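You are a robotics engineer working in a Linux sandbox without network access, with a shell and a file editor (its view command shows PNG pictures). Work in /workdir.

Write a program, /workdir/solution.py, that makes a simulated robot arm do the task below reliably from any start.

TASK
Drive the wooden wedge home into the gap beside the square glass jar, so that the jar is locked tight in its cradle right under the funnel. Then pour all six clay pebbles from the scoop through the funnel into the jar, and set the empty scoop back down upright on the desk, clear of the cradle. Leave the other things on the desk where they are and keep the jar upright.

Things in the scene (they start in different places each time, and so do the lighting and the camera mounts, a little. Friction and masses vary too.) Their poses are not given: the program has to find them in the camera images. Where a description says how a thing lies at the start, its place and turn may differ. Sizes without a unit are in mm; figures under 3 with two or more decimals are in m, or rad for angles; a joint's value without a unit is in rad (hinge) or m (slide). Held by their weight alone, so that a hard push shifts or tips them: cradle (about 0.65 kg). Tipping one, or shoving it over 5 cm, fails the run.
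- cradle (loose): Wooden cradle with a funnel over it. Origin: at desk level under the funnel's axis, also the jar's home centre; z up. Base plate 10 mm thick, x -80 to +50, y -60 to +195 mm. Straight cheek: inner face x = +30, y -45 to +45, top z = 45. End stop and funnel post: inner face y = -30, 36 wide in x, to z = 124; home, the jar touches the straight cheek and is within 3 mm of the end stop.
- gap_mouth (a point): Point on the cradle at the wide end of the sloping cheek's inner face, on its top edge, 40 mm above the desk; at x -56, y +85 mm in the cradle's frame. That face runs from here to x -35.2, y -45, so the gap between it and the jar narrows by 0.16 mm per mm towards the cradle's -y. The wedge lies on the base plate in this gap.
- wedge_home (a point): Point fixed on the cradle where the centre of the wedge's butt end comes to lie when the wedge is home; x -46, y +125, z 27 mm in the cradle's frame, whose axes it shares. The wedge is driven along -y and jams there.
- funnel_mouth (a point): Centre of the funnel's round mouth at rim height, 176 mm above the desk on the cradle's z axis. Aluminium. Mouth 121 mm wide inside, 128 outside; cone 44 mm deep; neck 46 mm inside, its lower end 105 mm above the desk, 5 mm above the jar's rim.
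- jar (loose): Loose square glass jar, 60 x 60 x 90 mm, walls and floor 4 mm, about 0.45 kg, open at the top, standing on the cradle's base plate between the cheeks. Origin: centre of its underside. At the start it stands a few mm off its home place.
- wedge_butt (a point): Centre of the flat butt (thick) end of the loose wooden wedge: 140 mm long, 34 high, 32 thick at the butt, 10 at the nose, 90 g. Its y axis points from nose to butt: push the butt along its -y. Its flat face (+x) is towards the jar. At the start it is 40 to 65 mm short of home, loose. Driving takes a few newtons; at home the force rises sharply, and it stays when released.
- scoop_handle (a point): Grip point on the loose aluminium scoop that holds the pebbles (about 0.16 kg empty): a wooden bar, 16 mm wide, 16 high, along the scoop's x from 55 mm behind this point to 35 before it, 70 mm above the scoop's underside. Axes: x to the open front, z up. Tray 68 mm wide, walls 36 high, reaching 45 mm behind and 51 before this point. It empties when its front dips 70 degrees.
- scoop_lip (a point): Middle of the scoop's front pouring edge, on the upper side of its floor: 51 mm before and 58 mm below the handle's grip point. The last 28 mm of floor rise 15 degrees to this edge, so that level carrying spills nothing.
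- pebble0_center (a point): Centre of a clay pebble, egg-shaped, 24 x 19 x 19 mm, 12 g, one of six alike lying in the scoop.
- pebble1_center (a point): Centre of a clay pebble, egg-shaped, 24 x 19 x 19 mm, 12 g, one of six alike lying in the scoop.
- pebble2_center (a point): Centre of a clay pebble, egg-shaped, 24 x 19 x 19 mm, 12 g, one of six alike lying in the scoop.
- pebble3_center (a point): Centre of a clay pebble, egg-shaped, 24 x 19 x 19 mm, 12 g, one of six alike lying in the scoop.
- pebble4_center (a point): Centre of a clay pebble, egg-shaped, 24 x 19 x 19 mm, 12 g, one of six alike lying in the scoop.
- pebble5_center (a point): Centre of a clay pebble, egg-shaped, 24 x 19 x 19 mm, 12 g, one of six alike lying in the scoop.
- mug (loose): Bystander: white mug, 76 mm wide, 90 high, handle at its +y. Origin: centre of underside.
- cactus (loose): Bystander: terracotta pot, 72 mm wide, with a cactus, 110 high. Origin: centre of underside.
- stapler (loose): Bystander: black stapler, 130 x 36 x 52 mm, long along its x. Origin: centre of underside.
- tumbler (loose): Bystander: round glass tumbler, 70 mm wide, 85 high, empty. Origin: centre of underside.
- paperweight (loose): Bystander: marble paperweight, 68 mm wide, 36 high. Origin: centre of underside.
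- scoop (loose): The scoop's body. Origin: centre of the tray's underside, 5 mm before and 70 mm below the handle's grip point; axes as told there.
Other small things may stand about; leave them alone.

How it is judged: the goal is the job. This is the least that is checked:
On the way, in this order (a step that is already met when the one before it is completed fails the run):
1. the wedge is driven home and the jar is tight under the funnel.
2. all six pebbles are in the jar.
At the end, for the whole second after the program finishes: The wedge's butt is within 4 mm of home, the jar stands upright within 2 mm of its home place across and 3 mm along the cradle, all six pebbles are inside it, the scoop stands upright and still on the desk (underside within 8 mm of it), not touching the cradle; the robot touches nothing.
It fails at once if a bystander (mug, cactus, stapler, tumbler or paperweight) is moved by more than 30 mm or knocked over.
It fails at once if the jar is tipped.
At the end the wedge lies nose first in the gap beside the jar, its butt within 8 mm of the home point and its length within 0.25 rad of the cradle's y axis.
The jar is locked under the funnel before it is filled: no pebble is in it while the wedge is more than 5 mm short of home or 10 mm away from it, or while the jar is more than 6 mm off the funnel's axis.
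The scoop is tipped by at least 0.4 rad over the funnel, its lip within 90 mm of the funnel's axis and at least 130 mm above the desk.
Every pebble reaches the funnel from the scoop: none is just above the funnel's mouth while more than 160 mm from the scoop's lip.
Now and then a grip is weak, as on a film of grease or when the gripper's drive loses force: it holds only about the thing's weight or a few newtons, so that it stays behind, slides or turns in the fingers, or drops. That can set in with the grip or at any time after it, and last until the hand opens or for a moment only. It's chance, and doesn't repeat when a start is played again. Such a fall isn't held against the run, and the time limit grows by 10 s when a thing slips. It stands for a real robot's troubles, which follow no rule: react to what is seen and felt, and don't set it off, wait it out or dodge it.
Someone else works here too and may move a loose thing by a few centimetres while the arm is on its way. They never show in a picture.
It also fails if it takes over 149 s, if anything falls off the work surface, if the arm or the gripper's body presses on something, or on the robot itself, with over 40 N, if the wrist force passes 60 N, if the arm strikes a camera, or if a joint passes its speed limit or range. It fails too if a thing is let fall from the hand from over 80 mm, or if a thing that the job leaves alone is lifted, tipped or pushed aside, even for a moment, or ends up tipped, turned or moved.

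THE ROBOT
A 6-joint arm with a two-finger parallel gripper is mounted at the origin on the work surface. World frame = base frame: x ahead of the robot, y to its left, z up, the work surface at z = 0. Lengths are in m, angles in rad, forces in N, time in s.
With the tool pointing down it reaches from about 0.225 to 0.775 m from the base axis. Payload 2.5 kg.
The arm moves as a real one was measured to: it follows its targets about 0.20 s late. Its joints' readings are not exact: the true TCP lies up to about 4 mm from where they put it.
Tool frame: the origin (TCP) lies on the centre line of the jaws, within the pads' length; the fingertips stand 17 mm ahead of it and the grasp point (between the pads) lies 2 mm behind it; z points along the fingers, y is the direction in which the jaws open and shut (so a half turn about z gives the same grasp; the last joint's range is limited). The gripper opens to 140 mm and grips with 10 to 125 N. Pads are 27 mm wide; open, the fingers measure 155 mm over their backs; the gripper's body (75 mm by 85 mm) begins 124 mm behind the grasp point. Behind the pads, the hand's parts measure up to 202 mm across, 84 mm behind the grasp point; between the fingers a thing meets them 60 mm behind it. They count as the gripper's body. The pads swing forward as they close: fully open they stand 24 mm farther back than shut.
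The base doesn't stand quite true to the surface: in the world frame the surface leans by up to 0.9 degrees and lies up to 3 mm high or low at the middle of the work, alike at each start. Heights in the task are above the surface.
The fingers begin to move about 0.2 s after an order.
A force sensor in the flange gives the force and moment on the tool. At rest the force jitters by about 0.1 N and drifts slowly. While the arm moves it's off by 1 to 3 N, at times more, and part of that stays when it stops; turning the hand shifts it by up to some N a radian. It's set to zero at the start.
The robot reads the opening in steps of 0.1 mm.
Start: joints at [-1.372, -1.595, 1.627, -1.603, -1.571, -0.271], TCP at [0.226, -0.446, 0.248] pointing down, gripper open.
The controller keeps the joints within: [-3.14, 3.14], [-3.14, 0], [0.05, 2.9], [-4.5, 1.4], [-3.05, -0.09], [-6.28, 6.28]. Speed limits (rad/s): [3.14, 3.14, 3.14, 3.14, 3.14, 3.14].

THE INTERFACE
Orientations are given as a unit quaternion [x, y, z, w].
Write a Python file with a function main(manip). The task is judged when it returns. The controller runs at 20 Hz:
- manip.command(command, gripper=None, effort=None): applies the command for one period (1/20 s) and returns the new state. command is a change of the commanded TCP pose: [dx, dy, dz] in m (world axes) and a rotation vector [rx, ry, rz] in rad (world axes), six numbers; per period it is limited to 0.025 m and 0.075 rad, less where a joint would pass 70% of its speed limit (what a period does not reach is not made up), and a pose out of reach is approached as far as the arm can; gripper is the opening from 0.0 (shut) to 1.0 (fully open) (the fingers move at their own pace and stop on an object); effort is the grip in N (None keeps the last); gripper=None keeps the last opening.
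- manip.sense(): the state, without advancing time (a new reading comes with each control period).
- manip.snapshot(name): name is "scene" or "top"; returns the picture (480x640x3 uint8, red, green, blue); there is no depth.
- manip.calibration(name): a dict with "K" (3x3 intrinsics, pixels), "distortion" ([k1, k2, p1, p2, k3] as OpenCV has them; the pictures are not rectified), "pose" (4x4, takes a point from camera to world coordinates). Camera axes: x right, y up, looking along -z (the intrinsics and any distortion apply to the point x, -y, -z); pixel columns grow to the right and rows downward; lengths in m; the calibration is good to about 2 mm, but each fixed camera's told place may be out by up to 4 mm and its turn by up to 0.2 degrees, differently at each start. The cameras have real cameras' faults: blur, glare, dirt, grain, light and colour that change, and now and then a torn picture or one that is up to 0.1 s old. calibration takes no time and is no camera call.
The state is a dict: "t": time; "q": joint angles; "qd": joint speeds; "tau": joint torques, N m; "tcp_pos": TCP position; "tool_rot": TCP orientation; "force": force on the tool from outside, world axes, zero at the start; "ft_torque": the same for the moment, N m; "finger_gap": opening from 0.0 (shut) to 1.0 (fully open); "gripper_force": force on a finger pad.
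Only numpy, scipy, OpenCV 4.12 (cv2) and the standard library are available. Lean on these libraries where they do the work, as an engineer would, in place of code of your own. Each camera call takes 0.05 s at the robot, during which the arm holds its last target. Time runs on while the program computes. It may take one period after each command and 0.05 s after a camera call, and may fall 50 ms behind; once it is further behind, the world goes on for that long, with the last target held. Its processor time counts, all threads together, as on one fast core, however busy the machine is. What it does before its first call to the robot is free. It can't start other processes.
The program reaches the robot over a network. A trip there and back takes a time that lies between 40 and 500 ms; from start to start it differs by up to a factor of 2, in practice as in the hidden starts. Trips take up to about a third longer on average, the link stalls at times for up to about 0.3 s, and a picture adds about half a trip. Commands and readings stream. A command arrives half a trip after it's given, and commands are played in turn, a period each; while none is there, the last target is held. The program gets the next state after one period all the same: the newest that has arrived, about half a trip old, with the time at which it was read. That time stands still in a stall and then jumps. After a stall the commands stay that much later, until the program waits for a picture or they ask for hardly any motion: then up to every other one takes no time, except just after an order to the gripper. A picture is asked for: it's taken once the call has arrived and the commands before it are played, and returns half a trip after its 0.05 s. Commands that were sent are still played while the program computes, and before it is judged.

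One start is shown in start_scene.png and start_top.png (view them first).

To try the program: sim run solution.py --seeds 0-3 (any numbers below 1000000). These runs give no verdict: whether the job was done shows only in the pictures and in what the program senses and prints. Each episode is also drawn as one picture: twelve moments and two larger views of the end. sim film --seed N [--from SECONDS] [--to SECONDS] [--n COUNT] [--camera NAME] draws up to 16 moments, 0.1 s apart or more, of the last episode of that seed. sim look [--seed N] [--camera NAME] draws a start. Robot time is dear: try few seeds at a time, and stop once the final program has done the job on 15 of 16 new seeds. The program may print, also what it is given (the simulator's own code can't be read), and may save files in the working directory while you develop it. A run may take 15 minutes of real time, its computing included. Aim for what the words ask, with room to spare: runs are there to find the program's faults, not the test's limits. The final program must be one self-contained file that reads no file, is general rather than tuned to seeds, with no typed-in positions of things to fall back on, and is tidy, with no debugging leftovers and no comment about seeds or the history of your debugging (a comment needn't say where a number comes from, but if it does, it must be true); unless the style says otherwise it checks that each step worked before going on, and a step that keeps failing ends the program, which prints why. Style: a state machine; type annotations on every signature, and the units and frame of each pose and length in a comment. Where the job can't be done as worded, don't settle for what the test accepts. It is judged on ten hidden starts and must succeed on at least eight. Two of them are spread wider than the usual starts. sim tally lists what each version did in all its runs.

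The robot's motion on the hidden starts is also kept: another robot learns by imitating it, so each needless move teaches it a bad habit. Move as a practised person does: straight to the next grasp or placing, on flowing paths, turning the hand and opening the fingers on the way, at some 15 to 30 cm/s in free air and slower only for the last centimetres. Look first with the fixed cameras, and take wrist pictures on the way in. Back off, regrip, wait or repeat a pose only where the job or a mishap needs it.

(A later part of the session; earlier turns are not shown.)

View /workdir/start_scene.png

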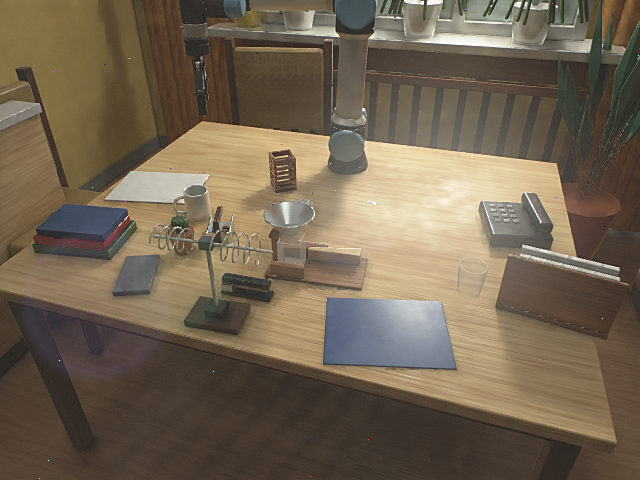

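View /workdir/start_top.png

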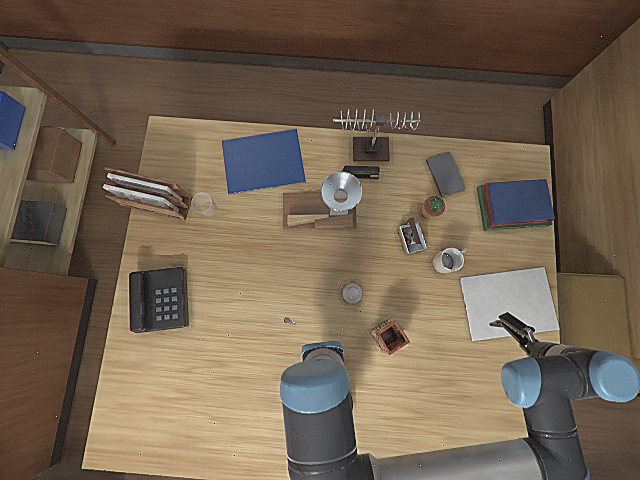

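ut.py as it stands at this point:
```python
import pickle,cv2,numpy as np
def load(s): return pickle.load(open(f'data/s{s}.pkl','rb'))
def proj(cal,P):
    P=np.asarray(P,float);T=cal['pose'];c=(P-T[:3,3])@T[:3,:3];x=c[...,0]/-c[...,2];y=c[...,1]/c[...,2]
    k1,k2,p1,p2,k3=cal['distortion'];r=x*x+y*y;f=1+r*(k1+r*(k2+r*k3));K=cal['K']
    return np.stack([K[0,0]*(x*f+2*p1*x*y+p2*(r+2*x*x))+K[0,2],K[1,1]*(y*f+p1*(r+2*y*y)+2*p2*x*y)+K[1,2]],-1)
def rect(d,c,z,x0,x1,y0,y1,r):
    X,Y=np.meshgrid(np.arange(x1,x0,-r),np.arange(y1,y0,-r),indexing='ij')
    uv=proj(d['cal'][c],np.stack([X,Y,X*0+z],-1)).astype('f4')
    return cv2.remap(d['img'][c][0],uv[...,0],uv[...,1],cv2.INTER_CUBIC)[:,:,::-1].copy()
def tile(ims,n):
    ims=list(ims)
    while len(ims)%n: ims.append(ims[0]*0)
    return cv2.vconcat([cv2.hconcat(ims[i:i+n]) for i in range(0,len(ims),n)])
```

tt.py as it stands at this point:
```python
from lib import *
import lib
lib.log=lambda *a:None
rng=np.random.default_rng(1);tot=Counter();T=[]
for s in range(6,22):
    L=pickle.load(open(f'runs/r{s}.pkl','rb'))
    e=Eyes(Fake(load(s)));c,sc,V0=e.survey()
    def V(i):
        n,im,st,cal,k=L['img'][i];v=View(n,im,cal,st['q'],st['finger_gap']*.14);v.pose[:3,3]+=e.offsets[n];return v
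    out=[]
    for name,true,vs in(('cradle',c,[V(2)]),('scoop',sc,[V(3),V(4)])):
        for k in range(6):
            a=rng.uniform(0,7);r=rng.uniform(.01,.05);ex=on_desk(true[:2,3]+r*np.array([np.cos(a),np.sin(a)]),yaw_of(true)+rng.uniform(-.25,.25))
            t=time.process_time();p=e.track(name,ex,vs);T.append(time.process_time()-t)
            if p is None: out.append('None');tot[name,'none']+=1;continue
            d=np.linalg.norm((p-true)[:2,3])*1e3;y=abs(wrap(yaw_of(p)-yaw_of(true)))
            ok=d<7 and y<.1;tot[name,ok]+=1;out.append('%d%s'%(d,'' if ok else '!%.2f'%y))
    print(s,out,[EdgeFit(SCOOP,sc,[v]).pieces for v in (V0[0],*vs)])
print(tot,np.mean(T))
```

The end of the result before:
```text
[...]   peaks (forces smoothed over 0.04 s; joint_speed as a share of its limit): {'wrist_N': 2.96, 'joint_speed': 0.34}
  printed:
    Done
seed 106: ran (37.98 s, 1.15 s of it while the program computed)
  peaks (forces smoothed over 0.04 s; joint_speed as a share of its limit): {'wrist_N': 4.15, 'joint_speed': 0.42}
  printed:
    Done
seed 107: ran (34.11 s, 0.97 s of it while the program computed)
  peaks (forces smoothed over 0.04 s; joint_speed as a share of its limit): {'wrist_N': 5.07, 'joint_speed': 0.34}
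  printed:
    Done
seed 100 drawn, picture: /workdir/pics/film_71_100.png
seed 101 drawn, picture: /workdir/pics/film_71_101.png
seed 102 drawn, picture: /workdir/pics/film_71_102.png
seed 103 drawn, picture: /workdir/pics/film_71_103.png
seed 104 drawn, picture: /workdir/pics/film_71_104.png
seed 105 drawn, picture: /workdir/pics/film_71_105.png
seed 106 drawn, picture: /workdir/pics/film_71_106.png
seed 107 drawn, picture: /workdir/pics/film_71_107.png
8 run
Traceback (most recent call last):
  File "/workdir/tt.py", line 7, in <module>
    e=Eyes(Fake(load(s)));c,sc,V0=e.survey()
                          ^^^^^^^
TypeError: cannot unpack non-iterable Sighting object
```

```bash
cd /workdir; sed -i 's/c,sc,V0=e.survey()/g=e.survey();c,sc,V0=g.cradle,g.scoop,g.views/' tt.py; OMP_NUM_THREADS=1 python3 tt.py | tail -1
cat > ends.py <<'E'
import sys,glob
from ut import *
o=[]
for s in sys.argv[1:]:
    im=cv2.imread(sorted(glob.glob(f'pics/film_*_{s}.png'))[-1])
    a=cv2.resize(im[790:980,150:480],None,fx=1.6,fy=1.6,interpolation=cv2.INTER_CUBIC);b=cv2.resize(im[850:1002,770:1034],None,fx=2,fy=2,interpolation=cv2.INTER_CUBIC)
    cv2.putText(a,s,(5,20),0,.7,(0,255,255),2);o+=[a,b]
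cv2.imwrite('z.png',tile(o,4))
E
python3 ends.py $(seq 100 107)
```

View /workdir/z.png

```text
Counter({('cradle', True): 93, ('scoop', True): 89, ('scoop', np.False_): 7, ('cradle', np.False_): 3}) 0.23899757268750013
```

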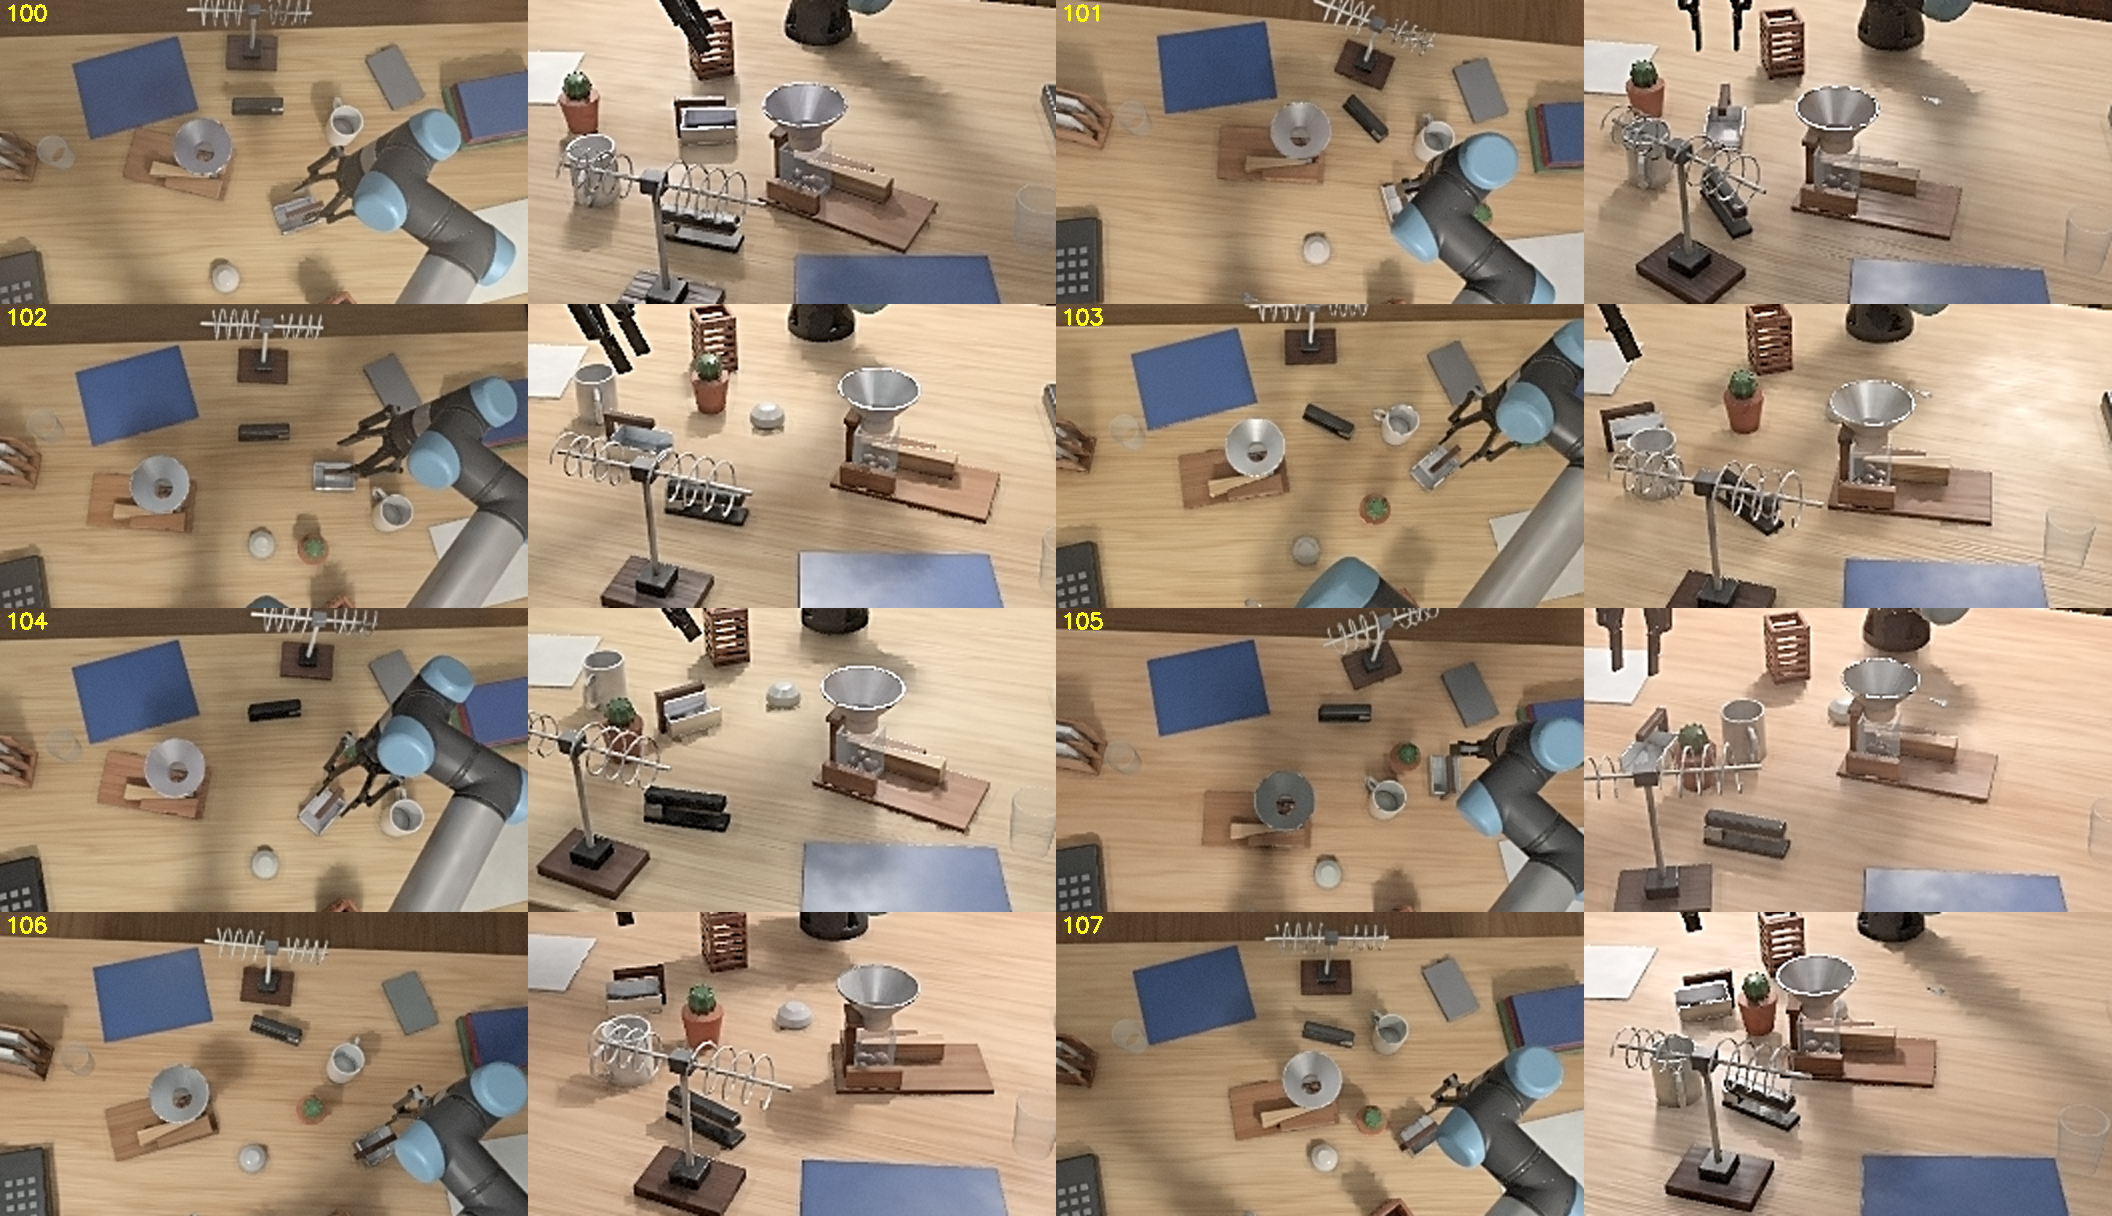

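```bash
cd /workdir; sim run solution.py --seeds 108-115 | grep -Ev 'drawn|printed'; python3 ends.py $(seq 108 115)
```

View /workdir/z.png

```text
seed 108: ran (37.36 s, 1.02 s of it while the program computed)
  peaks (forces smoothed over 0.04 s; joint_speed as a share of its limit): {'wrist_N': 2.96, 'joint_speed': 0.31}
    Done
seed 109: ran (50.79 s, 1.09 s of it while the program computed)
  peaks (forces smoothed over 0.04 s; joint_speed as a share of its limit): {'wrist_N': 17.03, 'joint_speed': 0.34}
    The grip has weakened
    Done
seed 110: ran (35.53 s, 1.01 s of it while the program computed)
  peaks (forces smoothed over 0.04 s; joint_speed as a share of its limit): {'wrist_N': 3.54, 'joint_speed': 0.31}
    Done
seed 111: ran (40.06 s, 1.12 s of it while the program computed)
  peaks (forces smoothed over 0.04 s; joint_speed as a share of its limit): {'wrist_N': 27.24, 'joint_speed': 0.53}
    The grip has weakened
    Done
seed 112: ran (35.46 s, 0.93 s of it while the program computed)
  peaks (forces smoothed over 0.04 s; joint_speed as a share of its limit): {'wrist_N': 3.27, 'joint_speed': 0.33}
    Stopped: 1 pebble(s) seem to lie on the desk
seed 113: ran (37.01 s, 0.98 s of it while the program computed)
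  peaks (forces smoothed over 0.04 s; joint_speed as a share of its limit): {'wrist_N': 4.25, 'joint_speed': 0.42}
    Done
seed 114: ran (32.48 s, 1.12 s of it while the program computed)
  peaks (forces smoothed over 0.04 s; joint_speed as a share of its limit): {'wrist_N': 4.62, 'joint_speed': 0.5}
    Done
seed 115: ran (45.58 s, 1.17 s of it while the program computed)
  peaks (forces smoothed over 0.04 s; joint_speed as a share of its limit): {'wrist_N': 36.23, 'joint_speed': 0.31}
    The grip has weakened
    Done
8 run
```

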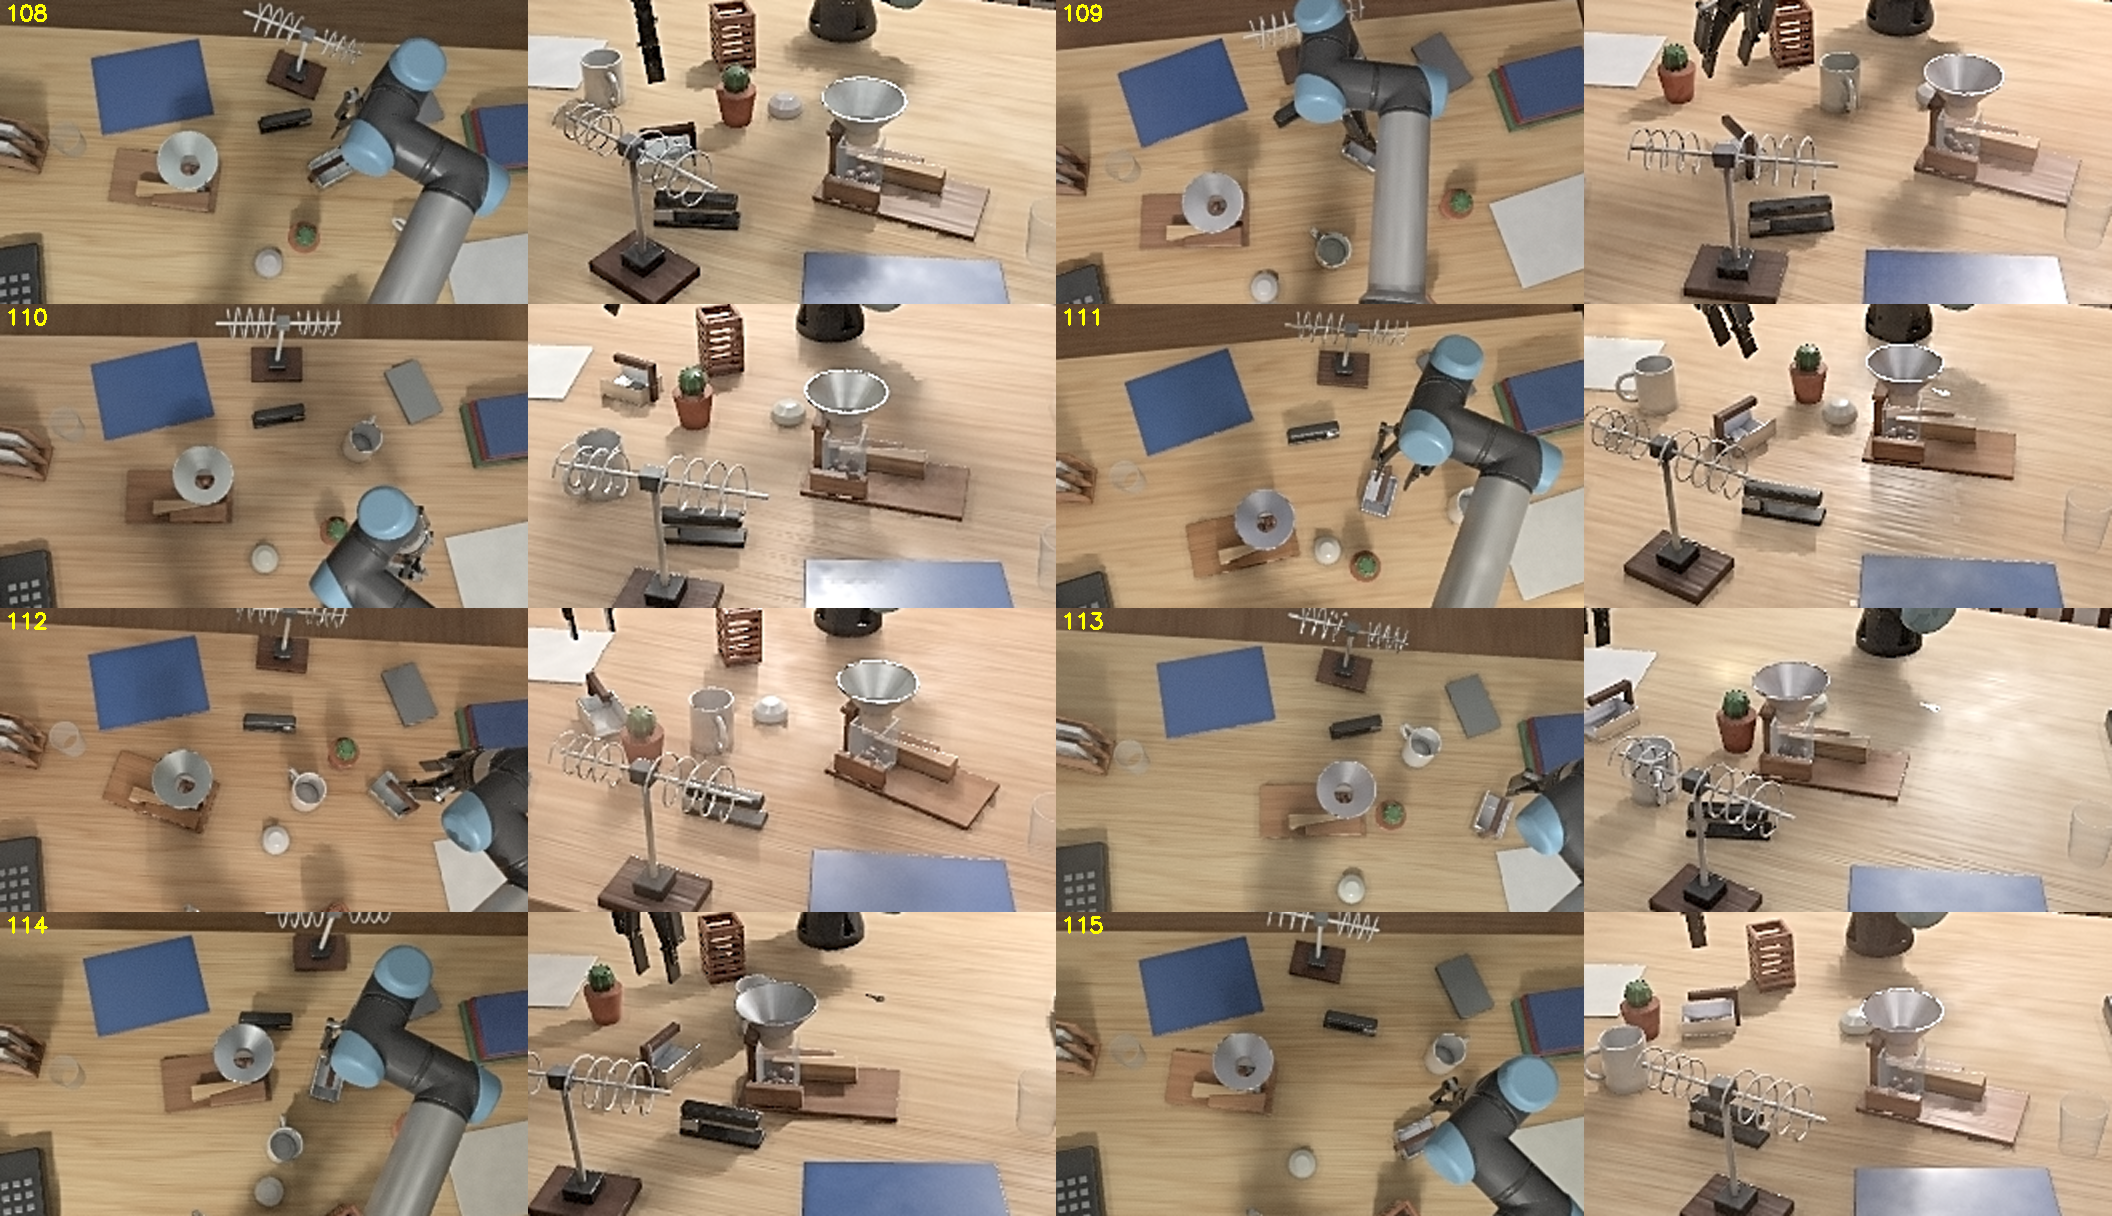

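```bash
cd /workdir; python3 -c "
import cv2,glob
im=cv2.imread(glob.glob('pics/film_*_112.png')[0]);cv2.imwrite('z.png',cv2.resize(im[675:],None,fx=1.7,fy=1.7,interpolation=cv2.INTER_CUBIC))"; sim film --seed 115 --from 15 --to 28 --n 16; sim tally
```

View /workdir/z.png

```text
picture: /workdir/pics/part_1_115.png
version 1, grab.py: 2 runs, on seeds 0-1; peak wrist force 0 N, highest fall 0 mm, largest shift of a thing to be left alone 0 mm
version 2, grab.py: 30 runs, on seeds 2-31; peak wrist force 0 N, highest fall 0 mm, largest shift of a thing to be left alone 0 mm
version 3, dev.py: 3 runs, on seeds 3-5; peak wrist force 18 N, highest fall 111 mm, largest shift of a thing to be left alone 0 mm
version 4, dev.py: 8 runs, on seeds 6-13; peak wrist force 61 N, highest fall 114 mm, largest shift of a thing to be left alone 0 mm
version 5, dev.py: 2 runs, on seeds 6-7; peak wrist force 4 N, highest fall 123 mm, largest shift of a thing to be left alone 0 mm
version 6, dev.py: 8 runs, on seeds 14-21; peak wrist force 8 N, highest fall 125 mm, largest shift of a thing to be left alone 0 mm
version 7, dev.py: 3 runs, on seeds 22-24; peak wrist force 60 N, highest fall 168 mm, largest shift of a thing to be left alone 6 mm
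version 8, dev.py: 2 runs, on seeds 25-26; peak wrist force 34 N, highest fall 144 mm, largest shift of a thing to be left alone 0 mm
version 9, dev.py: 5 runs, on seeds 27-31; peak wrist force 34 N, highest fall 138 mm, largest shift of a thing to be left alone 0 mm
version 10, solution.py as it stands: 16 runs, on seeds 100-115; peak wrist force 36 N, highest fall 132 mm, largest shift of a thing to be left alone 0 mm
```

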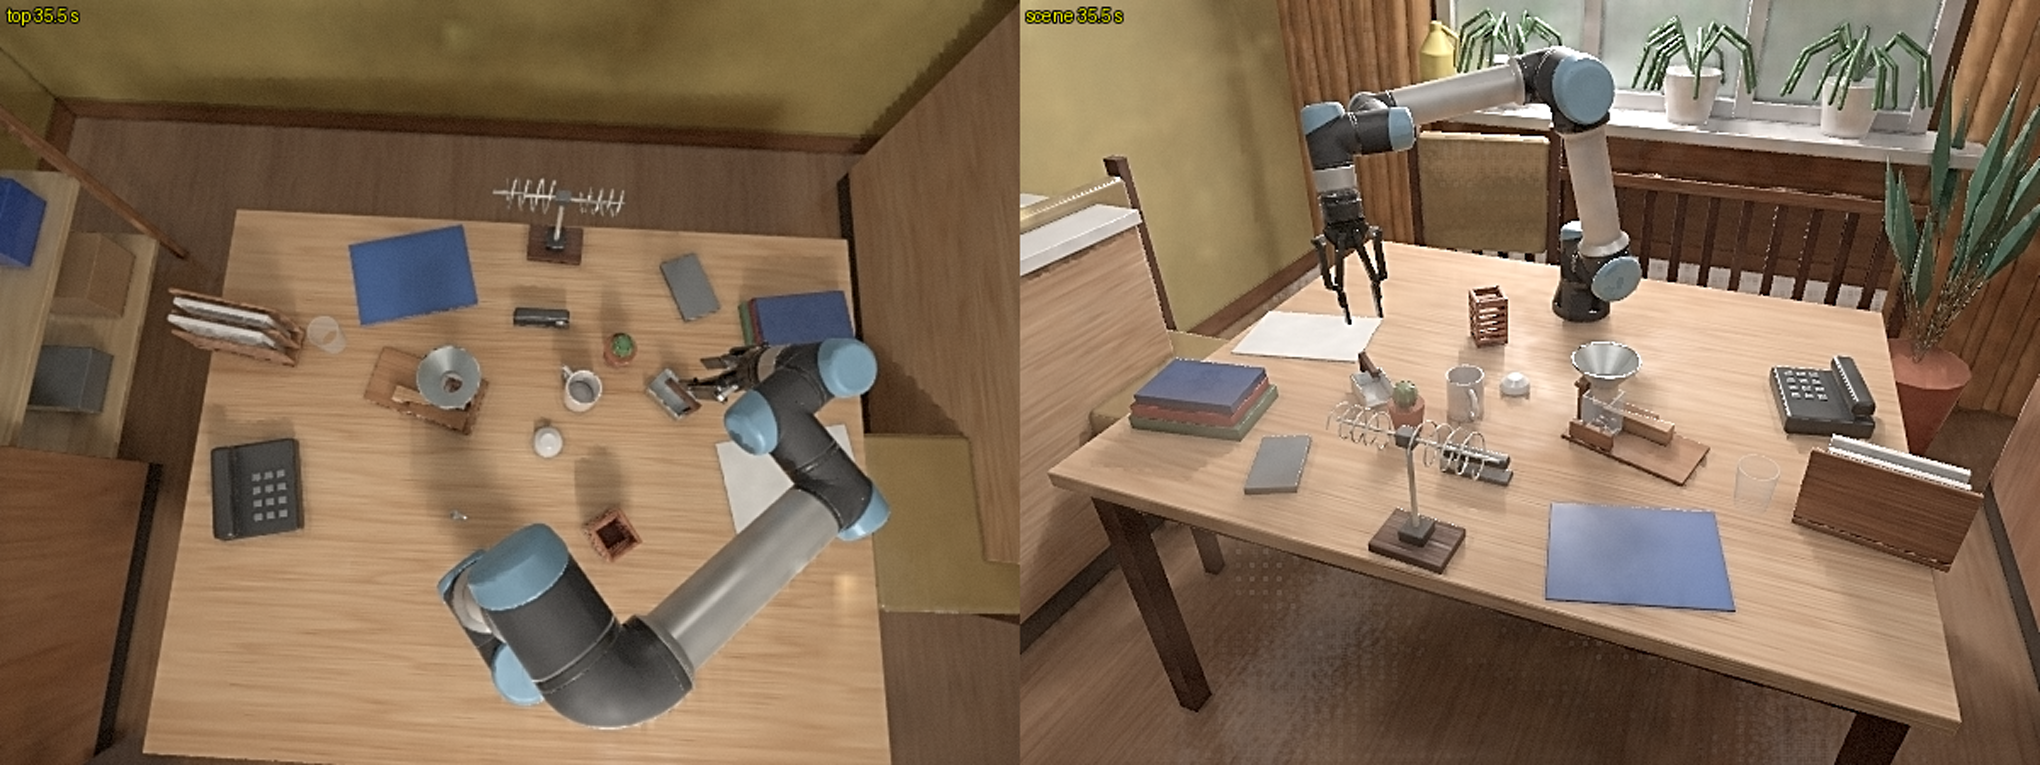

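View /workdir/pics/part_1_115.png

```bash
cd /workdir; grep -nE 'seed|DBG|log\(|open\(|pickle' solution.py; python3 - <<'E'
import ast
t=ast.parse(open('solution.py').read())
print([f.name for f in ast.walk(t) if isinstance(f,ast.FunctionDef) and (f.returns is None or any(a.annotation is None and a.arg!='self' for a in f.args.args))])
names=[n.id for n in ast.walk(t) if isinstance(n,ast.Name) and isinstance(n.ctx,ast.Load)]+[n.attr for n in ast.walk(t) if isinstance(n,ast.Attribute)]
print([n.name for n in t.body if isinstance(n,(ast.FunctionDef,ast.ClassDef)) and n.name not in names],[a.asname or a.name for n in t.body if isinstance(n,(ast.Import,ast.ImportFrom)) for a in n.names if (a.asname or a.name) not in names])
E
mkdir -p dev && mv p_*.py t*.py k?.txt kin.py lib.py ut.py rep.py ren.py pl.py prof.py jar.py ims.py cmp.py ends.py mont.py grab.py dev.py *.sh log alllog m_*.png z*.png data runs dev/; ls
```

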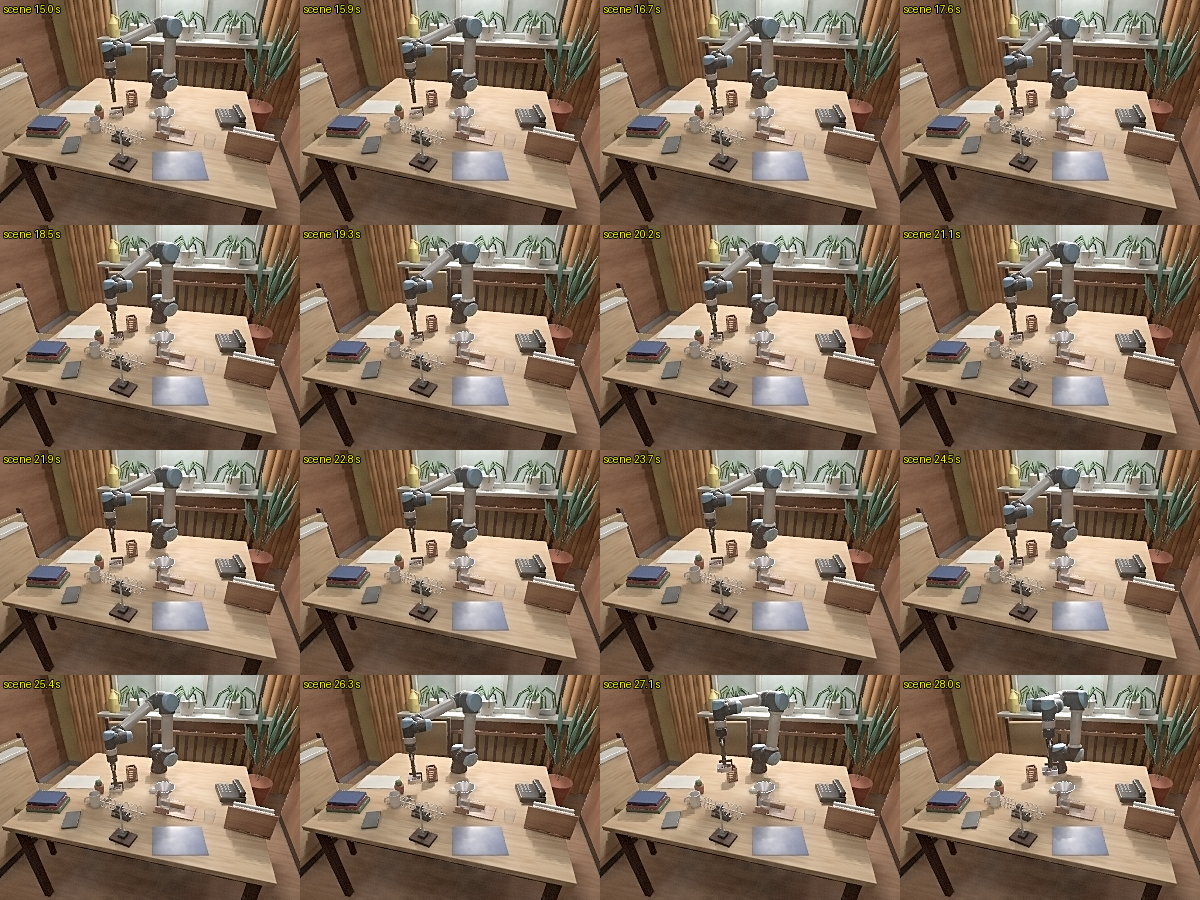

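```text
175:        self.log = np.log(cv2.GaussianBlur(picture.astype(np.float32), (0, 0), 0.7) + 20)
211:        shade = green - np.log(cv2.resize(cv2.medianBlur(small, 25), green.shape[::-1]) + np.float32(20))
[]
['main'] ['annotations']
dev
pics
solution.py
start_scene.png
start_top.png
```

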